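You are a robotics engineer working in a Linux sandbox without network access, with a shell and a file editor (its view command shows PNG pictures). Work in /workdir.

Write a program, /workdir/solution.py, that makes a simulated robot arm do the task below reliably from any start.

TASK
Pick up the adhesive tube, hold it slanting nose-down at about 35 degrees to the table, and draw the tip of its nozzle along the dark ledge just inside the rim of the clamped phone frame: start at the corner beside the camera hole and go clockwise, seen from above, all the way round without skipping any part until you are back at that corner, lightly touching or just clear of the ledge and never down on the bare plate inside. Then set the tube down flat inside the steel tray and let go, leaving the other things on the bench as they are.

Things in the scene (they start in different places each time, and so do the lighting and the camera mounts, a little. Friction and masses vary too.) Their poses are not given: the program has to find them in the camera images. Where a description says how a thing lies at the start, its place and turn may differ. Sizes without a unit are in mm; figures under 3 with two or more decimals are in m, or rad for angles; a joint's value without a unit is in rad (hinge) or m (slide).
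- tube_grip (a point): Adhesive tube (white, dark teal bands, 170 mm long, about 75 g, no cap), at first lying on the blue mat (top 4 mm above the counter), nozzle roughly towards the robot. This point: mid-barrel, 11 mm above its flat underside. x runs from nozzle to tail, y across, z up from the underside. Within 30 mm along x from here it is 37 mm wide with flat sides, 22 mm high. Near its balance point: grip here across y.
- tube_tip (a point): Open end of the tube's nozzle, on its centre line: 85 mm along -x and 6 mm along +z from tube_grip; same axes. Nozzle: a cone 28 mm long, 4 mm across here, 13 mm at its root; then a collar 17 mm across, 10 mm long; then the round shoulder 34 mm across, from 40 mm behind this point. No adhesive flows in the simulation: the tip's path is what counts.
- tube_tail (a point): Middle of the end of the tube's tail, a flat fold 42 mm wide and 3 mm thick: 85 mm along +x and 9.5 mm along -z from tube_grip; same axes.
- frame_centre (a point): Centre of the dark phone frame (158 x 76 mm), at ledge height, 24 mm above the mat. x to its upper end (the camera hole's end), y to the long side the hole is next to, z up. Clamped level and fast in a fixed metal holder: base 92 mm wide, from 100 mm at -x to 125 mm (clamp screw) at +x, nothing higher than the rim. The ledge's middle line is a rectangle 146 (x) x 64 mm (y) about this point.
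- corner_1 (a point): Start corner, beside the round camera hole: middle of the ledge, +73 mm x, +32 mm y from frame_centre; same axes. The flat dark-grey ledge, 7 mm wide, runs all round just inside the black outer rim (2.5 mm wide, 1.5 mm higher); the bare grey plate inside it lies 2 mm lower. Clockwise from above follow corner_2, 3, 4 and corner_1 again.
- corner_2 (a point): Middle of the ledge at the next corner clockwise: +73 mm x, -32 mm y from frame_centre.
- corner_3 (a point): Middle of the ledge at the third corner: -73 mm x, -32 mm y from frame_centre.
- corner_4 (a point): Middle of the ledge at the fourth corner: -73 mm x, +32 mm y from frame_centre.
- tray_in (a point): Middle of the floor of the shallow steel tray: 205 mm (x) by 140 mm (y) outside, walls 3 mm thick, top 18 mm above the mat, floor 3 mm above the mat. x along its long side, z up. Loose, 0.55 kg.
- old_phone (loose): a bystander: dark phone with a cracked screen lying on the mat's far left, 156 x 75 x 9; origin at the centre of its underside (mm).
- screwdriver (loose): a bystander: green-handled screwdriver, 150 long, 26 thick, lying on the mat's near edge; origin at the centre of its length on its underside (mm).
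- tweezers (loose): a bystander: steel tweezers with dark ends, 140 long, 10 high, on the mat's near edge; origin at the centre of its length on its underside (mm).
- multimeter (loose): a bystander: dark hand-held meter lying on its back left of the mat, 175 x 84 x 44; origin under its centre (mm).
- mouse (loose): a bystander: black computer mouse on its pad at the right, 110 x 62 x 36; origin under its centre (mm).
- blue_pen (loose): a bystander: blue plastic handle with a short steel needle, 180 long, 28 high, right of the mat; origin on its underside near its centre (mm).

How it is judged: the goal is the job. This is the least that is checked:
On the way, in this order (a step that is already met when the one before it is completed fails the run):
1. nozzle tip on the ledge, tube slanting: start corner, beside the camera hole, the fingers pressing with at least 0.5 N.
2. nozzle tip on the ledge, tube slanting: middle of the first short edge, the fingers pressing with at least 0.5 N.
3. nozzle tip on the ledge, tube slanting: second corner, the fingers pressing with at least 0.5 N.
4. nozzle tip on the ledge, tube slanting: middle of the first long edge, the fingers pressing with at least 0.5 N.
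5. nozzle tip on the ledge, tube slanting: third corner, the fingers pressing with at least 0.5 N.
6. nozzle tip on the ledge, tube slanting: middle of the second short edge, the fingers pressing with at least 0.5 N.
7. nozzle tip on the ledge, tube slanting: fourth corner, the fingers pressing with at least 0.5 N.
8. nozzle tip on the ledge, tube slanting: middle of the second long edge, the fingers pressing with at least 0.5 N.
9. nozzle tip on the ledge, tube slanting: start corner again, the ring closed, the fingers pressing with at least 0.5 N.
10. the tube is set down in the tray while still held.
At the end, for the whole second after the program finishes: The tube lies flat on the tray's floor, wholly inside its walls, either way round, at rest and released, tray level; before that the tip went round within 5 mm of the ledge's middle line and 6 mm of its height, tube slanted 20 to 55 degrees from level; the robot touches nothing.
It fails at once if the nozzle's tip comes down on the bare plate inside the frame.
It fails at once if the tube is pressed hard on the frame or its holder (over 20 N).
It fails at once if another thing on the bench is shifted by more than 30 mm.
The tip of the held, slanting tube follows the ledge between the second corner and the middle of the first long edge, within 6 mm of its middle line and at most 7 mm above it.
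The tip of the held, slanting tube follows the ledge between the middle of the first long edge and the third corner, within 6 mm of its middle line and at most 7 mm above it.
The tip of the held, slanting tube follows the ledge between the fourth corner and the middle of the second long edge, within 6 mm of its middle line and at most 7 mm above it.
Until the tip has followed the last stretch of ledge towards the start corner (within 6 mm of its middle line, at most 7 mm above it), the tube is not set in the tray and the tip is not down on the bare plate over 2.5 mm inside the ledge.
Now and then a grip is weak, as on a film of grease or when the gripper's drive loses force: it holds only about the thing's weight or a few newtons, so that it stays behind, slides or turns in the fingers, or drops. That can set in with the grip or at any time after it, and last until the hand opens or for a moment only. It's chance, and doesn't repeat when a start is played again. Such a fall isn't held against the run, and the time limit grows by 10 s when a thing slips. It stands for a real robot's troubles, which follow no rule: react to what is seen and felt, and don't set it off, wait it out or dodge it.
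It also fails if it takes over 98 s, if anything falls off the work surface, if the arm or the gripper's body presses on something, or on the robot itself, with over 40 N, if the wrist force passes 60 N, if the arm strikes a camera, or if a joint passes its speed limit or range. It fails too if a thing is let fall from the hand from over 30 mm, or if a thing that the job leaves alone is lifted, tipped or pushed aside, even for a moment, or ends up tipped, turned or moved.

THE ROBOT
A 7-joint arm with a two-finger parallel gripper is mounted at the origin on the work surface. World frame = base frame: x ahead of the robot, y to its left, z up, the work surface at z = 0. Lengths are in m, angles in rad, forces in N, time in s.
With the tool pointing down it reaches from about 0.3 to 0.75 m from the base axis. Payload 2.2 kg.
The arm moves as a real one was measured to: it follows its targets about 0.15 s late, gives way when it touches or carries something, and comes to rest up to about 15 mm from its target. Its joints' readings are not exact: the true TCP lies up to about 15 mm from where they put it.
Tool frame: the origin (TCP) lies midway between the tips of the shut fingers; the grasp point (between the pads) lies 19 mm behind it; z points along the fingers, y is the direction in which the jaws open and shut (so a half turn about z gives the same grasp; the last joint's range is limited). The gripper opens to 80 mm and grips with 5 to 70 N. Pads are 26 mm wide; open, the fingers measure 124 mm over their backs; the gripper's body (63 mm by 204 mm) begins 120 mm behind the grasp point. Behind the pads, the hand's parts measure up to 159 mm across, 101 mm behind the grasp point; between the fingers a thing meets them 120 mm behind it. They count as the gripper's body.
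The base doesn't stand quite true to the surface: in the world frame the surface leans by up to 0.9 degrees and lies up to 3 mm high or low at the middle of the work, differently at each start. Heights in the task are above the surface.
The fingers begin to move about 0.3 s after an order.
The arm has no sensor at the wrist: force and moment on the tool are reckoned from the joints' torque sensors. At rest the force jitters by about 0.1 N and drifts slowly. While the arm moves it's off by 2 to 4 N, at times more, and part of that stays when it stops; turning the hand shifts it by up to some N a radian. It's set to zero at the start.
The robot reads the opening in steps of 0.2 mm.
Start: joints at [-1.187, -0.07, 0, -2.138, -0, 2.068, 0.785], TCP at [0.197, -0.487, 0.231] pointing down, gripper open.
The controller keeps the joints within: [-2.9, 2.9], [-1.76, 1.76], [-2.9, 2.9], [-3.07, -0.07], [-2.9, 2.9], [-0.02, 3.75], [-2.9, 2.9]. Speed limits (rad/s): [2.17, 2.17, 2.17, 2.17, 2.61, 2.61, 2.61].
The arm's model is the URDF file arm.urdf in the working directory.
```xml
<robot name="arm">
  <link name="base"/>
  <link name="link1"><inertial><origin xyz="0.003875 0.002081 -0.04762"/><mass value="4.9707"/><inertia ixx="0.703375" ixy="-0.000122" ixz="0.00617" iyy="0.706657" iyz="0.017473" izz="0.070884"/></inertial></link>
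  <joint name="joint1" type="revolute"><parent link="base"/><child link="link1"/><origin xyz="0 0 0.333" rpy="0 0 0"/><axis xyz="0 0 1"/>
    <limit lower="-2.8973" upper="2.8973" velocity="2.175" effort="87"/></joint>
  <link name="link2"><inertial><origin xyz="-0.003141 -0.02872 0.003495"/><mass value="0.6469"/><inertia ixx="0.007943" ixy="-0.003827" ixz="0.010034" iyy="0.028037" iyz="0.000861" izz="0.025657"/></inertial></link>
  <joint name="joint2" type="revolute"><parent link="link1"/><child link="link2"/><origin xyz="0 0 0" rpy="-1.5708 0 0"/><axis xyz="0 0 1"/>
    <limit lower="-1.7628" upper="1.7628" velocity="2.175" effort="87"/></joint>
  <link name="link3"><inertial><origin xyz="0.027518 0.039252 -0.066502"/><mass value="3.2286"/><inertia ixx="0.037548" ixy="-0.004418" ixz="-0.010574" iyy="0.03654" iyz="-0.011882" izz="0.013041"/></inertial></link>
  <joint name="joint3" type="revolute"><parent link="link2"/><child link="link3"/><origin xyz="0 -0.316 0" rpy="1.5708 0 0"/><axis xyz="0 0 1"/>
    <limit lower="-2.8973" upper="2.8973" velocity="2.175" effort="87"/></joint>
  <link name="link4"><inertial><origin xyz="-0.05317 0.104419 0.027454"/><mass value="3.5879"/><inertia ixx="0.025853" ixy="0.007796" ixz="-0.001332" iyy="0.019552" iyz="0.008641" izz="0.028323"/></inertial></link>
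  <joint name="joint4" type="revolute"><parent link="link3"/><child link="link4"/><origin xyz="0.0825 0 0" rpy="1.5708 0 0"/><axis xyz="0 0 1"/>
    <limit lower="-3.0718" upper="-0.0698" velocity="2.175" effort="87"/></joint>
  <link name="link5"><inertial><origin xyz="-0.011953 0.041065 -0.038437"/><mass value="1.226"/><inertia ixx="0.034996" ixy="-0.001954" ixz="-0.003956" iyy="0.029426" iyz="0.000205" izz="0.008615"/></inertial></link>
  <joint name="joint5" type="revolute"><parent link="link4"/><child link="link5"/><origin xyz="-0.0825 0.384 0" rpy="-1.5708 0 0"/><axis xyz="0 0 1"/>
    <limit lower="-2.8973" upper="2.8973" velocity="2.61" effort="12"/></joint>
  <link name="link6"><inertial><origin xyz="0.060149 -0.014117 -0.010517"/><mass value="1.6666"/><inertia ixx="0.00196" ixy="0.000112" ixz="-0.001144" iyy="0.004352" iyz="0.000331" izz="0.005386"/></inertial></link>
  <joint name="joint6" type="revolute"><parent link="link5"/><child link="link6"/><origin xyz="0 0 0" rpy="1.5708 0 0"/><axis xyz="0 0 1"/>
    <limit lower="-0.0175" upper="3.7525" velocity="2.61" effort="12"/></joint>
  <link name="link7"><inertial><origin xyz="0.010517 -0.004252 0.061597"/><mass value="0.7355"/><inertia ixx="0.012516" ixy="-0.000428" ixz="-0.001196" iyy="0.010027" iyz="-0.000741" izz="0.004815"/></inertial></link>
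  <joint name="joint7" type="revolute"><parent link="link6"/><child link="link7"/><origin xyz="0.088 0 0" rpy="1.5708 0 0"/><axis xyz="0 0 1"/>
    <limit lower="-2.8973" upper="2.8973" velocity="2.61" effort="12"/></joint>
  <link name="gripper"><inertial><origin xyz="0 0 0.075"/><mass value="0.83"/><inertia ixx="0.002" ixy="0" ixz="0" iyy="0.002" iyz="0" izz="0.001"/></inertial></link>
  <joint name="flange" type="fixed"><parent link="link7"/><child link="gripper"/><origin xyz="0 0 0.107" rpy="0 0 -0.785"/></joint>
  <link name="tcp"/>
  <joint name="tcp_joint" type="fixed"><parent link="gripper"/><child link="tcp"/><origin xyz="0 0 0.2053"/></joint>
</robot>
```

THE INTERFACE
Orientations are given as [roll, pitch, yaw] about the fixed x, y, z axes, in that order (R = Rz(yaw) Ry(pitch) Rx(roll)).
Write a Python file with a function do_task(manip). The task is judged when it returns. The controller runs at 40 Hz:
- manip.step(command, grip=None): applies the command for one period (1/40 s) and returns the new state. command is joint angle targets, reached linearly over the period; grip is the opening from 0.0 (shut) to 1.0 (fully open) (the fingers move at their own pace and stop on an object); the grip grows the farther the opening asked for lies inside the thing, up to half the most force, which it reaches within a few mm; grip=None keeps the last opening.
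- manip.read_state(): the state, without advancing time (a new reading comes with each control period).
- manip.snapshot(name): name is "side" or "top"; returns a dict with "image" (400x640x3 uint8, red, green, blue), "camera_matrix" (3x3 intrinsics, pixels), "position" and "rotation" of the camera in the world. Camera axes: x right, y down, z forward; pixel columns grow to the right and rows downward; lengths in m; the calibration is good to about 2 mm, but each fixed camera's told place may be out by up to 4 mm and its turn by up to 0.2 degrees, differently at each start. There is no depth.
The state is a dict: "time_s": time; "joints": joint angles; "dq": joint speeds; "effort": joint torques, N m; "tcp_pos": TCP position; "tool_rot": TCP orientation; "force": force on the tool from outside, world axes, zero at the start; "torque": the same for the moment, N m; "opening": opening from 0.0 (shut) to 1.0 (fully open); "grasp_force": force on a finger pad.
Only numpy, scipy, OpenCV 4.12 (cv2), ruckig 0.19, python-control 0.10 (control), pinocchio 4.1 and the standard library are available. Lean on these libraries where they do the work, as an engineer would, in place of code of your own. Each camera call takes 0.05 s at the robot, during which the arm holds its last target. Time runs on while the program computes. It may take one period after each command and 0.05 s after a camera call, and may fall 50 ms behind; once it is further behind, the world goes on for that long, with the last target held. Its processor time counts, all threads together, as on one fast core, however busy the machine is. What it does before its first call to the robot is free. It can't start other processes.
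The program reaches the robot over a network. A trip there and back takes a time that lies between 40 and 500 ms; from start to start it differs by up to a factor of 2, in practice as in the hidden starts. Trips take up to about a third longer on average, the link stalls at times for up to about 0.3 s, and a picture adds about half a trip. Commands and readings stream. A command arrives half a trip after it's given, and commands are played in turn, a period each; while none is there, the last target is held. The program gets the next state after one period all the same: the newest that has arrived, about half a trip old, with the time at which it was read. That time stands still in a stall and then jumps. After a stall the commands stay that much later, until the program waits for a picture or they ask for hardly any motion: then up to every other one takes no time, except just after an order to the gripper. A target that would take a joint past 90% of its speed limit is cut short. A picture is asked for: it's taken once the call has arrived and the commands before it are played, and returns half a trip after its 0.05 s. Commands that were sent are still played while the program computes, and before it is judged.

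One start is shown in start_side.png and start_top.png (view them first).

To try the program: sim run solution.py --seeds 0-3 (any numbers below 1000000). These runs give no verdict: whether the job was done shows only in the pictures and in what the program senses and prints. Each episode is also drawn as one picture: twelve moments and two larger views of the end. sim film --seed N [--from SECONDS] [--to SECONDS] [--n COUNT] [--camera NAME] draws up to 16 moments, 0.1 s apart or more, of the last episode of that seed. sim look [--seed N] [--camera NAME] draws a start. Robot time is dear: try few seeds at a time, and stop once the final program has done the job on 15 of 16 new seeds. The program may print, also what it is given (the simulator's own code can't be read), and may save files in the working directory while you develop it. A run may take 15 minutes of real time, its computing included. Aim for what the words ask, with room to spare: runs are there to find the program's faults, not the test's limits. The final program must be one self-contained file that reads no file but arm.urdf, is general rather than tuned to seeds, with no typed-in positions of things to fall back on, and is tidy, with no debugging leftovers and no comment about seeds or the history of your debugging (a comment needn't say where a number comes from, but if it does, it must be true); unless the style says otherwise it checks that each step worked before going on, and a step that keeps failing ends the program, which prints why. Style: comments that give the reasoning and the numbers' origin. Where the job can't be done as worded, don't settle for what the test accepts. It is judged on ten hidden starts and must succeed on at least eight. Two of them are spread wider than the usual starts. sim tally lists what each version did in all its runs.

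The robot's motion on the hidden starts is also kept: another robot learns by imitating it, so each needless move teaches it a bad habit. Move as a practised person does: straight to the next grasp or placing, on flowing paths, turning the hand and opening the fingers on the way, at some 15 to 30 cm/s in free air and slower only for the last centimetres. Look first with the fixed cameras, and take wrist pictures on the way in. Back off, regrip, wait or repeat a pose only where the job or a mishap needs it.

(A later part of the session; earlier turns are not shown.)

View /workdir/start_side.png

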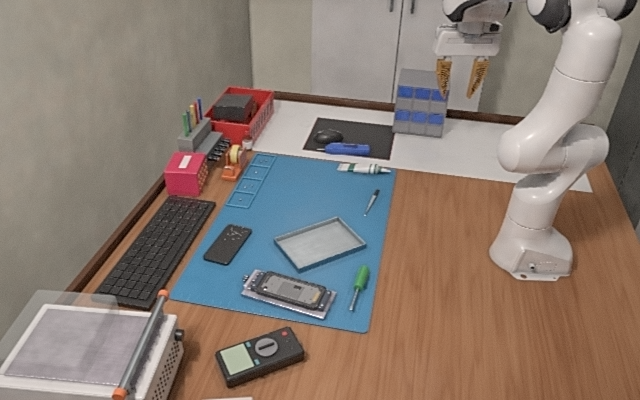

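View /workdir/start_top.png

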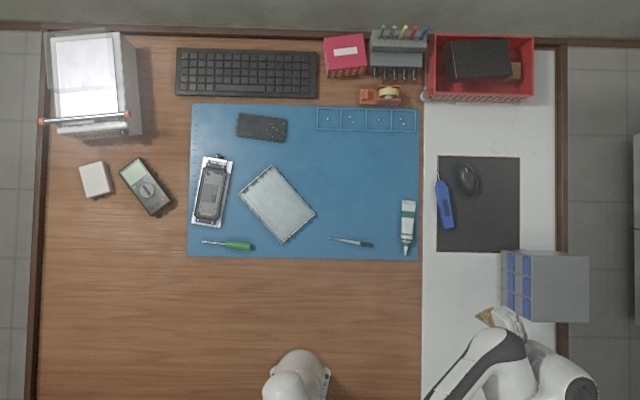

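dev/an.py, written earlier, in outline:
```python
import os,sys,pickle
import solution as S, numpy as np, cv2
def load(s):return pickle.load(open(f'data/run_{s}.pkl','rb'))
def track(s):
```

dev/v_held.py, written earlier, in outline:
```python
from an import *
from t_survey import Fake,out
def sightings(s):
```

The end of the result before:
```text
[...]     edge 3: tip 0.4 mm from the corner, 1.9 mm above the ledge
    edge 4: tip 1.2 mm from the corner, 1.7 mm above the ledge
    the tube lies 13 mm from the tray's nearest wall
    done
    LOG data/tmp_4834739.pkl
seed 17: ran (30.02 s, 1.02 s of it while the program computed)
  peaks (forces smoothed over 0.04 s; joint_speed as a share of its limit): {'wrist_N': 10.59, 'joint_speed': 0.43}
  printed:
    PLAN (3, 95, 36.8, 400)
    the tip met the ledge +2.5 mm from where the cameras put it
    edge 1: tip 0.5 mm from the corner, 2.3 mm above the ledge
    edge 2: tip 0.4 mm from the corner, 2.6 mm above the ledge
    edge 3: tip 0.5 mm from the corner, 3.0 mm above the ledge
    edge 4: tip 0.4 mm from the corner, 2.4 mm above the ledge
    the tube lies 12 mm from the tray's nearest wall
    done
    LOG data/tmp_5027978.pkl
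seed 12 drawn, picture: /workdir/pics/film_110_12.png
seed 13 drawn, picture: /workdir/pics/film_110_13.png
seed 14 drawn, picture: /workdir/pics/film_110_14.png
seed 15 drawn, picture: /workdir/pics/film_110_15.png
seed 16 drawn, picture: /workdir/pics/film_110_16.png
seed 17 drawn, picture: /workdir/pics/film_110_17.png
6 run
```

```bash
cd /workdir && export OMP_NUM_THREADS=1 OPENBLAS_NUM_THREADS=1; cat > dev/t1.py <<'E'
from an import *
for s,t0,t1 in((12,14.5,33),(14,18,24.3)):
    L,J=load(s);print('seed',s,'frame',J['frame'][:3,3])
    last=-1
    for e in L:
        if e[0]=='step':
            st=e[1];t=st['time_s']
            if t0<t<t1 and t-last>.19:last=t;print(f"{t:.2f} op {st['opening']*80:.1f} gf {st['grasp_force']:.1f} g {e[3]} tcp",np.array(st['tcp_pos'])*1e3,np.array(st['force']))
        if e[0]=='tube' and t0<t<t1 if 't' in dir() else False:print('TUBE',None if e[1] is None else (e[1][0][:3,3]*1e3,np.degrees(S.pin.rpy.matrixToRpy(e[1][0][:3,:3]))))
        if e[0] in('score','misfit') and 't' in dir() and t0<t<t1:print(e)
    del t
E
python3 dev/t1.py; sim film --seed 12 --from 14.8 --to 27 --n 16 --camera side; sim film --seed 14 --from 18 --to 21 --n 12 --camera side
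```

```text
seed 12 frame [0.51 0.22 0.03]
14.51 op 34.5 gf 34.9 g None tcp [626.04 154.28  77.73] [-1.62 -1.66 -0.85]
14.70 op 34.5 gf 34.9 g None tcp [617.85 157.05  77.39] [ 0.62 -0.62 -1.76]
14.90 op 34.5 gf 34.9 g None tcp [608.63 160.38  76.66] [-0.67 -0.82 -1.51]
15.11 op 34.5 gf 34.9 g 0.525 tcp [598.98 163.96  76.07] [-0.56 -1.91 -2.31]
15.30 op 34.5 gf 34.9 g 0.525 tcp [590.09 167.17  75.56] [-0.93 -2.11 -1.02]
15.51 op 39.1 gf 0.1 g 0.0 tcp [580.49 170.7   75.1 ] [-0.15  1.43 -0.05]
15.72 op 42.1 gf 0.0 g 0.0 tcp [571.41 174.64  76.32] [-1.02 -0.81 -0.32]
15.93 op 31.2 gf 0.0 g None tcp [562.09 177.83  75.58] [-2.47 -0.66 -1.4 ]
16.12 op 11.6 gf 0.0 g None tcp [552.83 181.23  74.66] [-2.26 -0.3   1.85]
16.34 op 0.4 gf 0.0 g None tcp [547.42 182.92  75.2 ] [ 1.3  -0.91  0.76]
16.54 op 0.4 gf 0.0 g None tcp [547.36 182.91  75.57] [ 0.82 -0.64  0.72]
16.76 op 0.4 gf 0.0 g None tcp [547.34 182.94  76.43] [ 1.27 -0.36  0.83]
16.95 op 0.4 gf 0.0 g None tcp [547.41 182.97  89.01] [-0.64 -0.36 -1.21]
17.14 op 0.4 gf 0.0 g None tcp [535.68 177.69 108.63] [-1.25 -0.95 -1.55]
17.35 op 0.4 gf 0.0 g None tcp [501.34 165.4  123.9 ] [ 0.74  1.88 -0.61]
17.55 op 0.4 gf 0.0 g None tcp [465.44 153.04 139.13] [ 1.34 -0.66 -0.67]
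17.75 op 0.4 gf 0.0 g None tcp [430.87 140.29 152.41] [-2.23  0.59 -0.98]
17.95 op 0.4 gf 0.0 g None tcp [396.31 127.42 166.57] [-0.88  0.92 -0.17]
18.15 op 0.4 gf 0.0 g None tcp [361.32 115.   181.58] [ 0.99  0.15 -1.51]
18.36 op 0.4 gf 0.0 g None tcp [325.41 102.24 195.96] [ 0.47 -1.39  1.47]
('score', np.float32(0.6592121))
('score', np.float32(0.8839675))
('score', np.float32(0.6659089))
('misfit', np.float64(0.44479688216756147))
TUBE (array([593.1 , 104.34,  72.24]), array([ -19.52,   23.03, -101.34]))
19.23 op 0.4 gf 0.0 g 0.9249999999999999 tcp [306.83  95.3  204.21] [ 0.96 -1.41 -0.14]
19.43 op 0.4 gf 0.0 g 0.9249999999999999 tcp [306.84  95.3  204.22] [ 1.14 -1.37  0.17]
19.64 op 0.4 gf 0.0 g 0.9249999999999999 tcp [309.71  95.42 203.82] [-1.59 -1.57  0.43]
19.86 op 14.5 gf 0.0 g 0.9249999999999999 tcp [343.9   96.17 197.7 ] [-2.86  0.96  2.01]
20.05 op 33.3 gf 0.0 g 0.9249999999999999 tcp [395.5   96.34 188.69] [-2.09 -0.32  1.  ]
20.24 op 52.5 gf 0.0 g 0.9249999999999999 tcp [446.93  96.36 179.45] [0.33 0.13 1.29]
20.44 op 71.5 gf 0.0 g 0.9249999999999999 tcp [495.71  97.   171.47] [-1.78  0.27 -0.14]
20.65 op 74.0 gf 0.0 g 0.9249999999999999 tcp [550.3   97.56 163.91] [-1.63  0.61  0.27]
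20.85 op 74.0 gf 0.0 g 0.9249999999999999 tcp [590.5   97.81 150.08] [ 0.14 -0.44  1.9 ]
21.04 op 74.0 gf 0.0 g 0.9249999999999999 tcp [598.09  98.02 126.54] [-0.41  0.    1.01]
21.23 op 74.0 gf 0.0 g 0.9249999999999999 tcp [597.39  98.37 102.06] [-0.42  0.17  0.83]
21.43 op 74.0 gf 0.0 g 0.9249999999999999 tcp [597.34  98.82  79.19] [-0.6   0.09 -0.21]
21.62 op 74.0 gf 0.0 g 0.9249999999999999 tcp [597.53  99.06  68.15] [-1.52 -0.14  0.79]
21.82 op 74.0 gf 0.0 g 0.9249999999999999 tcp [597.46  99.15  62.48] [-1.3   0.93  1.6 ]
22.03 op 74.0 gf 0.0 g 0.0 tcp [597.41  99.22  58.38] [0.36 1.68 1.01]
22.24 op 74.0 gf 0.0 g 0.0 tcp [597.4   99.23  57.75] [0.18 1.8  0.92]
22.46 op 73.6 gf 0.0 g None tcp [598.25  99.37  60.81] [ 1.77  0.12 -0.58]
22.67 op 56.0 gf 0.0 g None tcp [598.01  99.33  62.49] [ 0.87 -1.68 -2.37]
22.88 op 35.3 gf 0.0 g None tcp [597.79  99.29  62.33] [ 0.07 -1.61 -1.39]
23.08 op 14.5 gf 0.0 g None tcp [597.79  99.3   62.32] [ 0.07 -2.   -1.44]
23.28 op 0.6 gf 0.0 g None tcp [597.79  99.29  62.32] [ 0.02 -1.82 -1.58]
23.48 op 0.4 gf 0.0 g None tcp [597.79  99.29  62.33] [ 0.2  -1.84 -1.62]
23.68 op 0.4 gf 0.0 g None tcp [597.79  99.28  62.32] [ 0.01 -1.75 -1.71]
23.88 op 0.4 gf 0.0 g None tcp [597.79  99.3   62.33] [ 0.22 -1.72 -1.57]
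24.08 op 0.4 gf 0.0 g 0.725 tcp [597.79  99.29  62.32] [ 0.32 -1.91 -1.79]
24.28 op 0.4 gf 0.0 g None tcp [597.79  99.3   62.33] [ 0.28 -1.54 -1.79]
24.49 op 10.5 gf 0.0 g None tcp [597.78  99.29  62.32] [ 0.45 -2.04 -1.86]
24.68 op 29.3 gf 0.0 g None tcp [597.79  99.3   62.32] [ 0.36 -1.78 -1.73]
24.88 op 49.2 gf 0.0 g 0.725 tcp [597.79  99.29  62.32] [ 0.5  -1.7  -1.52]
25.09 op 57.9 gf 0.0 g 0.725 tcp [597.79  99.29  62.33] [ 0.47 -1.86 -1.64]
25.29 op 57.9 gf 0.0 g 0.725 tcp [598.01  99.33  63.32] [-0.11 -1.65 -3.27]
25.49 op 57.9 gf 0.0 g 0.725 tcp [599.05  99.49  79.14] [ 0.56  0.94 -1.82]
25.69 op 57.9 gf 0.0 g 0.725 tcp [599.61  99.55 121.13] [-1.39  1.83 -0.52]
('score', np.float32(0.6800167))
('score', np.float32(0.68243086))
('misfit', np.float64(0.36140934487791465))
TUBE (array([593.37, 110.01,  76.08]), array([ -22.82,   19.86, -111.76]))
26.20 op 57.9 gf 0.0 g 0.9249999999999999 tcp [596.19  98.93 157.6 ] [1.06 1.09 0.67]
26.39 op 57.9 gf 0.0 g 0.9249999999999999 tcp [596.19  98.94 157.61] [1.03 0.83 0.76]
26.60 op 57.9 gf 0.0 g 0.9249999999999999 tcp [596.62  99.17 156.74] [-0.11  0.59  2.57]
26.80 op 70.3 gf 0.0 g 0.9249999999999999 tcp [597.03 100.51 142.33] [-1.32  0.77 -0.2 ]
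26.99 op 74.0 gf 0.0 g 0.9249999999999999 tcp [597.21 102.4  117.66] [-1.62  1.93  0.77]
27.20 op 74.0 gf 0.0 g 0.9249999999999999 tcp [597.64 104.41  92.18] [-0.05  0.8  -0.1 ]
27.41 op 74.0 gf 0.0 g 0.9249999999999999 tcp [597.97 105.55  74.71] [0.1  0.46 1.03]
27.60 op 74.0 gf 0.0 g 0.9249999999999999 tcp [597.97 105.65  68.14] [-0.66  0.14  0.87]
27.82 op 74.0 gf 0.0 g 0.9249999999999999 tcp [597.5  105.68  62.76] [-0.66  1.63  1.07]
28.02 op 74.0 gf 0.0 g 0.0 tcp [597.47 105.69  61.48] [-0.8   0.88  0.95]
28.26 op 74.0 gf 0.0 g 0.0 tcp [597.65 105.74  62.01] [-0.65  1.01  0.6 ]
28.45 op 65.5 gf 0.0 g None tcp [598.14 105.82  65.54] [-0.44 -0.3  -0.3 ]
28.64 op 46.9 gf 0.0 g None tcp [597.74 105.75  65.71] [0.62 0.3  0.04]
28.85 op 26.2 gf 0.0 g None tcp [597.62 105.73  65.61] [ 0.78 -0.08  0.14]
29.05 op 6.2 gf 0.0 g None tcp [597.62 105.73  65.62] [0.67 0.11 0.28]
29.25 op 0.4 gf 0.0 g None tcp [597.62 105.73  65.61] [0.87 0.17 0.18]
29.46 op 0.4 gf 0.0 g None tcp [597.62 105.73  65.61] [0.77 0.28 0.24]
29.65 op 0.4 gf 0.0 g None tcp [597.62 105.72  65.61] [0.73 0.43 0.09]
29.86 op 0.4 gf 0.0 g 0.725 tcp [597.62 105.72  65.61] [0.87 0.38 0.09]
30.07 op 0.4 gf 0.0 g None tcp [597.62 105.73  65.61] [0.75 0.26 0.09]
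30.26 op 2.1 gf 0.0 g None tcp [597.62 105.73  65.61] [ 0.75  0.26 -0.13]
30.45 op 19.4 gf 0.0 g None tcp [597.62 105.73  65.61] [ 0.77  0.36 -0.08]
30.65 op 39.1 gf 0.0 g None tcp [597.62 105.73  65.61] [ 0.55  0.36 -0.12]
30.85 op 56.6 gf 0.0 g 0.725 tcp [597.62 105.73  65.61] [ 0.57  0.34 -0.27]
31.04 op 57.9 gf 0.0 g 0.725 tcp [597.62 105.73  65.61] [ 0.73  0.34 -0.26]
31.26 op 57.9 gf 0.0 g 0.725 tcp [598.12 105.82  72.2 ] [-0.21 -0.33 -0.56]
31.55 op 57.9 gf 0.0 g 0.725 tcp [599.06 105.94 124.61] [-3.53 -0.32 -2.95]
('score', np.float32(0.6735866))
('score', np.float32(0.6800892))
('misfit', np.float64(0.3527156372549681))
TUBE (array([593.5 , 114.74,  79.78]), array([ -22.49,   19.08, -113.03]))
32.16 op 57.9 gf 0.0 g 0.9249999999999999 tcp [594.7  105.11 160.8 ] [0.38 0.82 0.19]
32.36 op 57.9 gf 0.0 g 0.9249999999999999 tcp [594.85 105.14 161.33] [ 0.02 -0.26 -0.21]
32.57 op 57.9 gf 0.0 g 0.9249999999999999 tcp [594.56 105.17 158.78] [ 1.81  0.97 -0.17]
32.76 op 70.9 gf 0.0 g 0.9249999999999999 tcp [595.28 106.08 143.36] [-2.33 -0.87  1.49]
32.97 op 74.0 gf 0.0 g 0.9249999999999999 tcp [598.47 107.52 126.26] [-1.65 -0.31  0.98]
seed 14 frame [ 0.53 -0.18  0.03]
18.02 op 34.5 gf 34.9 g 0.4625 tcp [ 549.89 -255.48   68.19] [ 1.39  0.1  -0.43]
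18.23 op 34.5 gf 34.9 g 0.4625 tcp [ 547.95 -246.25   67.89] [ 0.89 -0.7  -0.95]
18.43 op 34.9 gf 24.6 g 0.0 tcp [ 545.4  -235.75   67.38] [ 1.67 -1.32 -0.46]
18.62 op 37.0 gf 0.3 g 0.0 tcp [ 543.07 -225.98   66.87] [ 1.86 -0.35 -2.09]
18.81 op 37.0 gf 0.2 g 0.0 tcp [ 541.64 -216.09   67.89] [ 0.81  0.03 -0.61]
19.01 op 23.1 gf 0.7 g None tcp [ 539.25 -205.7    67.93] [-0.63 -0.76 -0.55]
19.22 op 5.0 gf 34.6 g None tcp [ 536.21 -194.13   66.5 ] [-0.   -0.09  0.79]
19.42 op 4.8 gf 34.7 g None tcp [ 534.85 -190.58   66.69] [1.21 0.98 0.19]
19.62 op 4.8 gf 34.7 g None tcp [ 534.78 -190.55   66.64] [1.21 1.07 0.01]
19.82 op 4.7 gf 34.9 g None tcp [ 534.45 -190.27   67.5 ] [ 0.92  0.81 -2.12]
20.02 op 4.7 gf 35.0 g None tcp [ 533.85 -189.99   81.9 ] [ 0.83  0.43 -3.94]
20.21 op 4.7 gf 35.0 g None tcp [ 517.88 -185.61  102.73] [ 2.44  0.87 -2.92]
20.53 op 4.7 gf 35.0 g None tcp [ 456.43 -165.29  132.02] [-0.57  2.52 -1.08]
20.74 op 4.7 gf 34.9 g None tcp [ 436.68 -158.98  141.04] [ 1.06  0.68 -3.84]
20.94 op 4.7 gf 35.0 g None tcp [ 410.63 -150.69  145.18] [ 2.39 -0.39 -2.26]
21.13 op 4.7 gf 34.9 g None tcp [ 375.72 -139.42  166.06] [ 0.22 -0.45 -2.43]
21.34 op 4.7 gf 34.9 g None tcp [ 334.5  -125.96  187.23] [ 1.66  0.49 -2.98]
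('score', np.float32(0.0024840853))
('score', np.float32(0.0046711755))
('score', np.float32(0.010728883))
TUBE None
('score', np.float32(0.008139545))
('score', np.float32(0.01010769))
('score', np.float32(0.0064727943))
TUBE None
picture: /workdir/pics/part_0_12.png
picture: /workdir/pics/part_1_14.png
```

View /workdir/pics/part_0_12.png

View /workdir/pics/part_1_14.png

```bash
cd /workdir && export OMP_NUM_THREADS=1 OPENBLAS_NUM_THREADS=1; cat > dev/t2.py <<'E'
from v_held import *
L,J=load(12);sn=[e for e in L if e[0]=='snap'];j=S.Job(Fake({'state':L[0][1],'top':sn[0][1],'side':sn[1][1]}));j.survey()
print([e[2] for e in sn])
k=[i for i,e in enumerate(L) if e[0]=='tube' and e[1] is not None and abs(e[1][0][2,3]-.07224)<1e-4][0]
T=L[k][1][0];c=[e for e in L[:k] if e[0]=='snap'][-2:]
ph=[S.Photo(x[1],j.bench[x[2]]) for x in c]
cv2.imwrite('m.png',np.hstack([view(p,T,j.frame,8,(45,40)) for p in ph]))
E
python3 dev/t2.py
```

View /workdir/m.png

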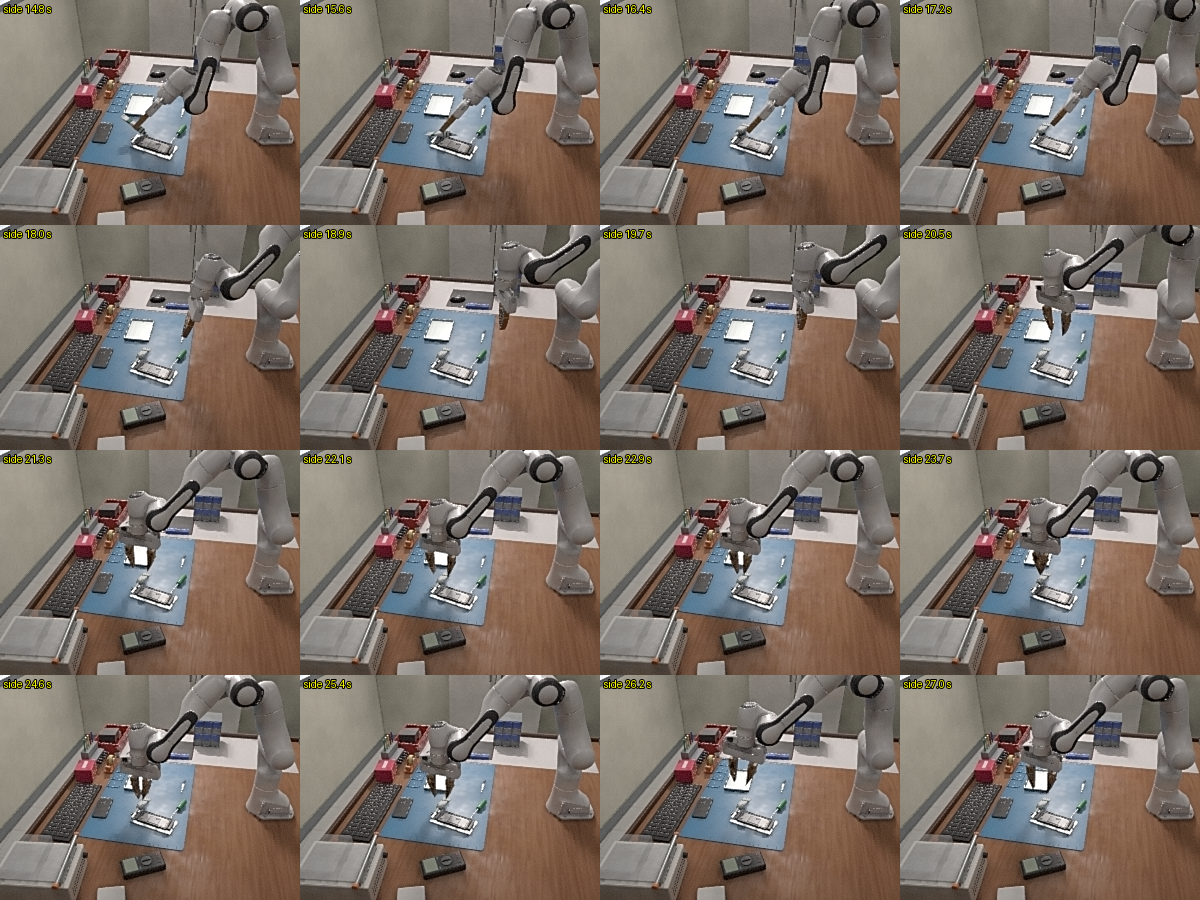

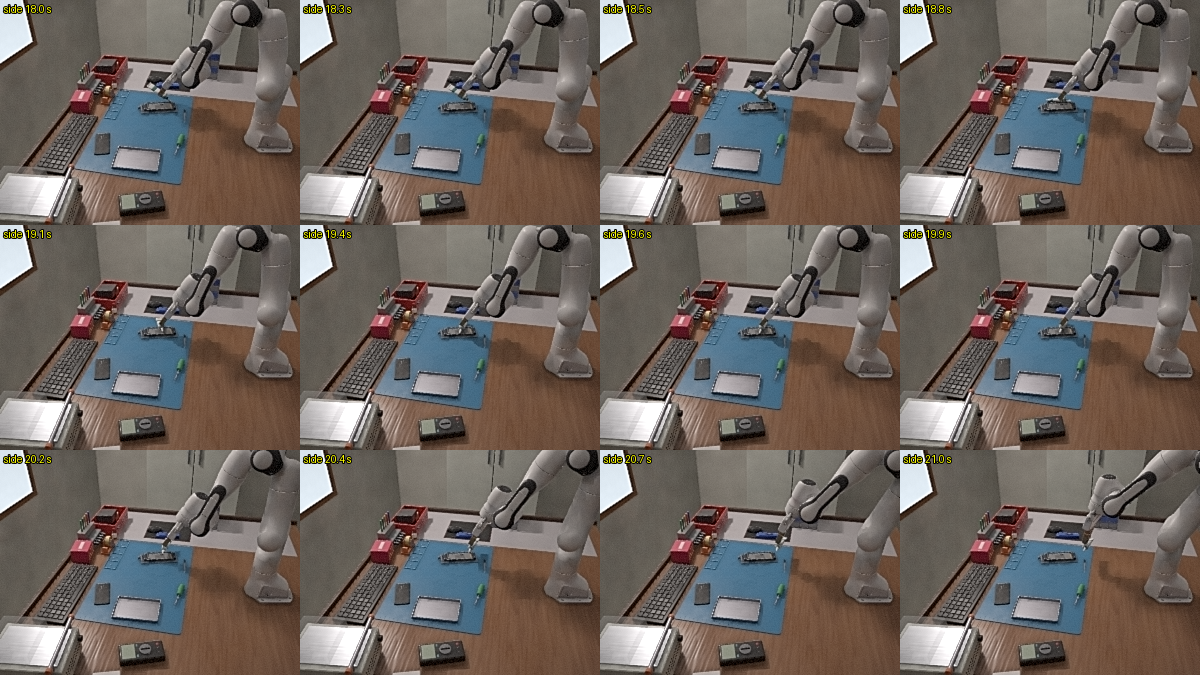

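```text
['top', 'side', 'top', 'side', 'top', 'side', 'top', 'side', 'side', 'side', 'side', 'side', 'side']
```

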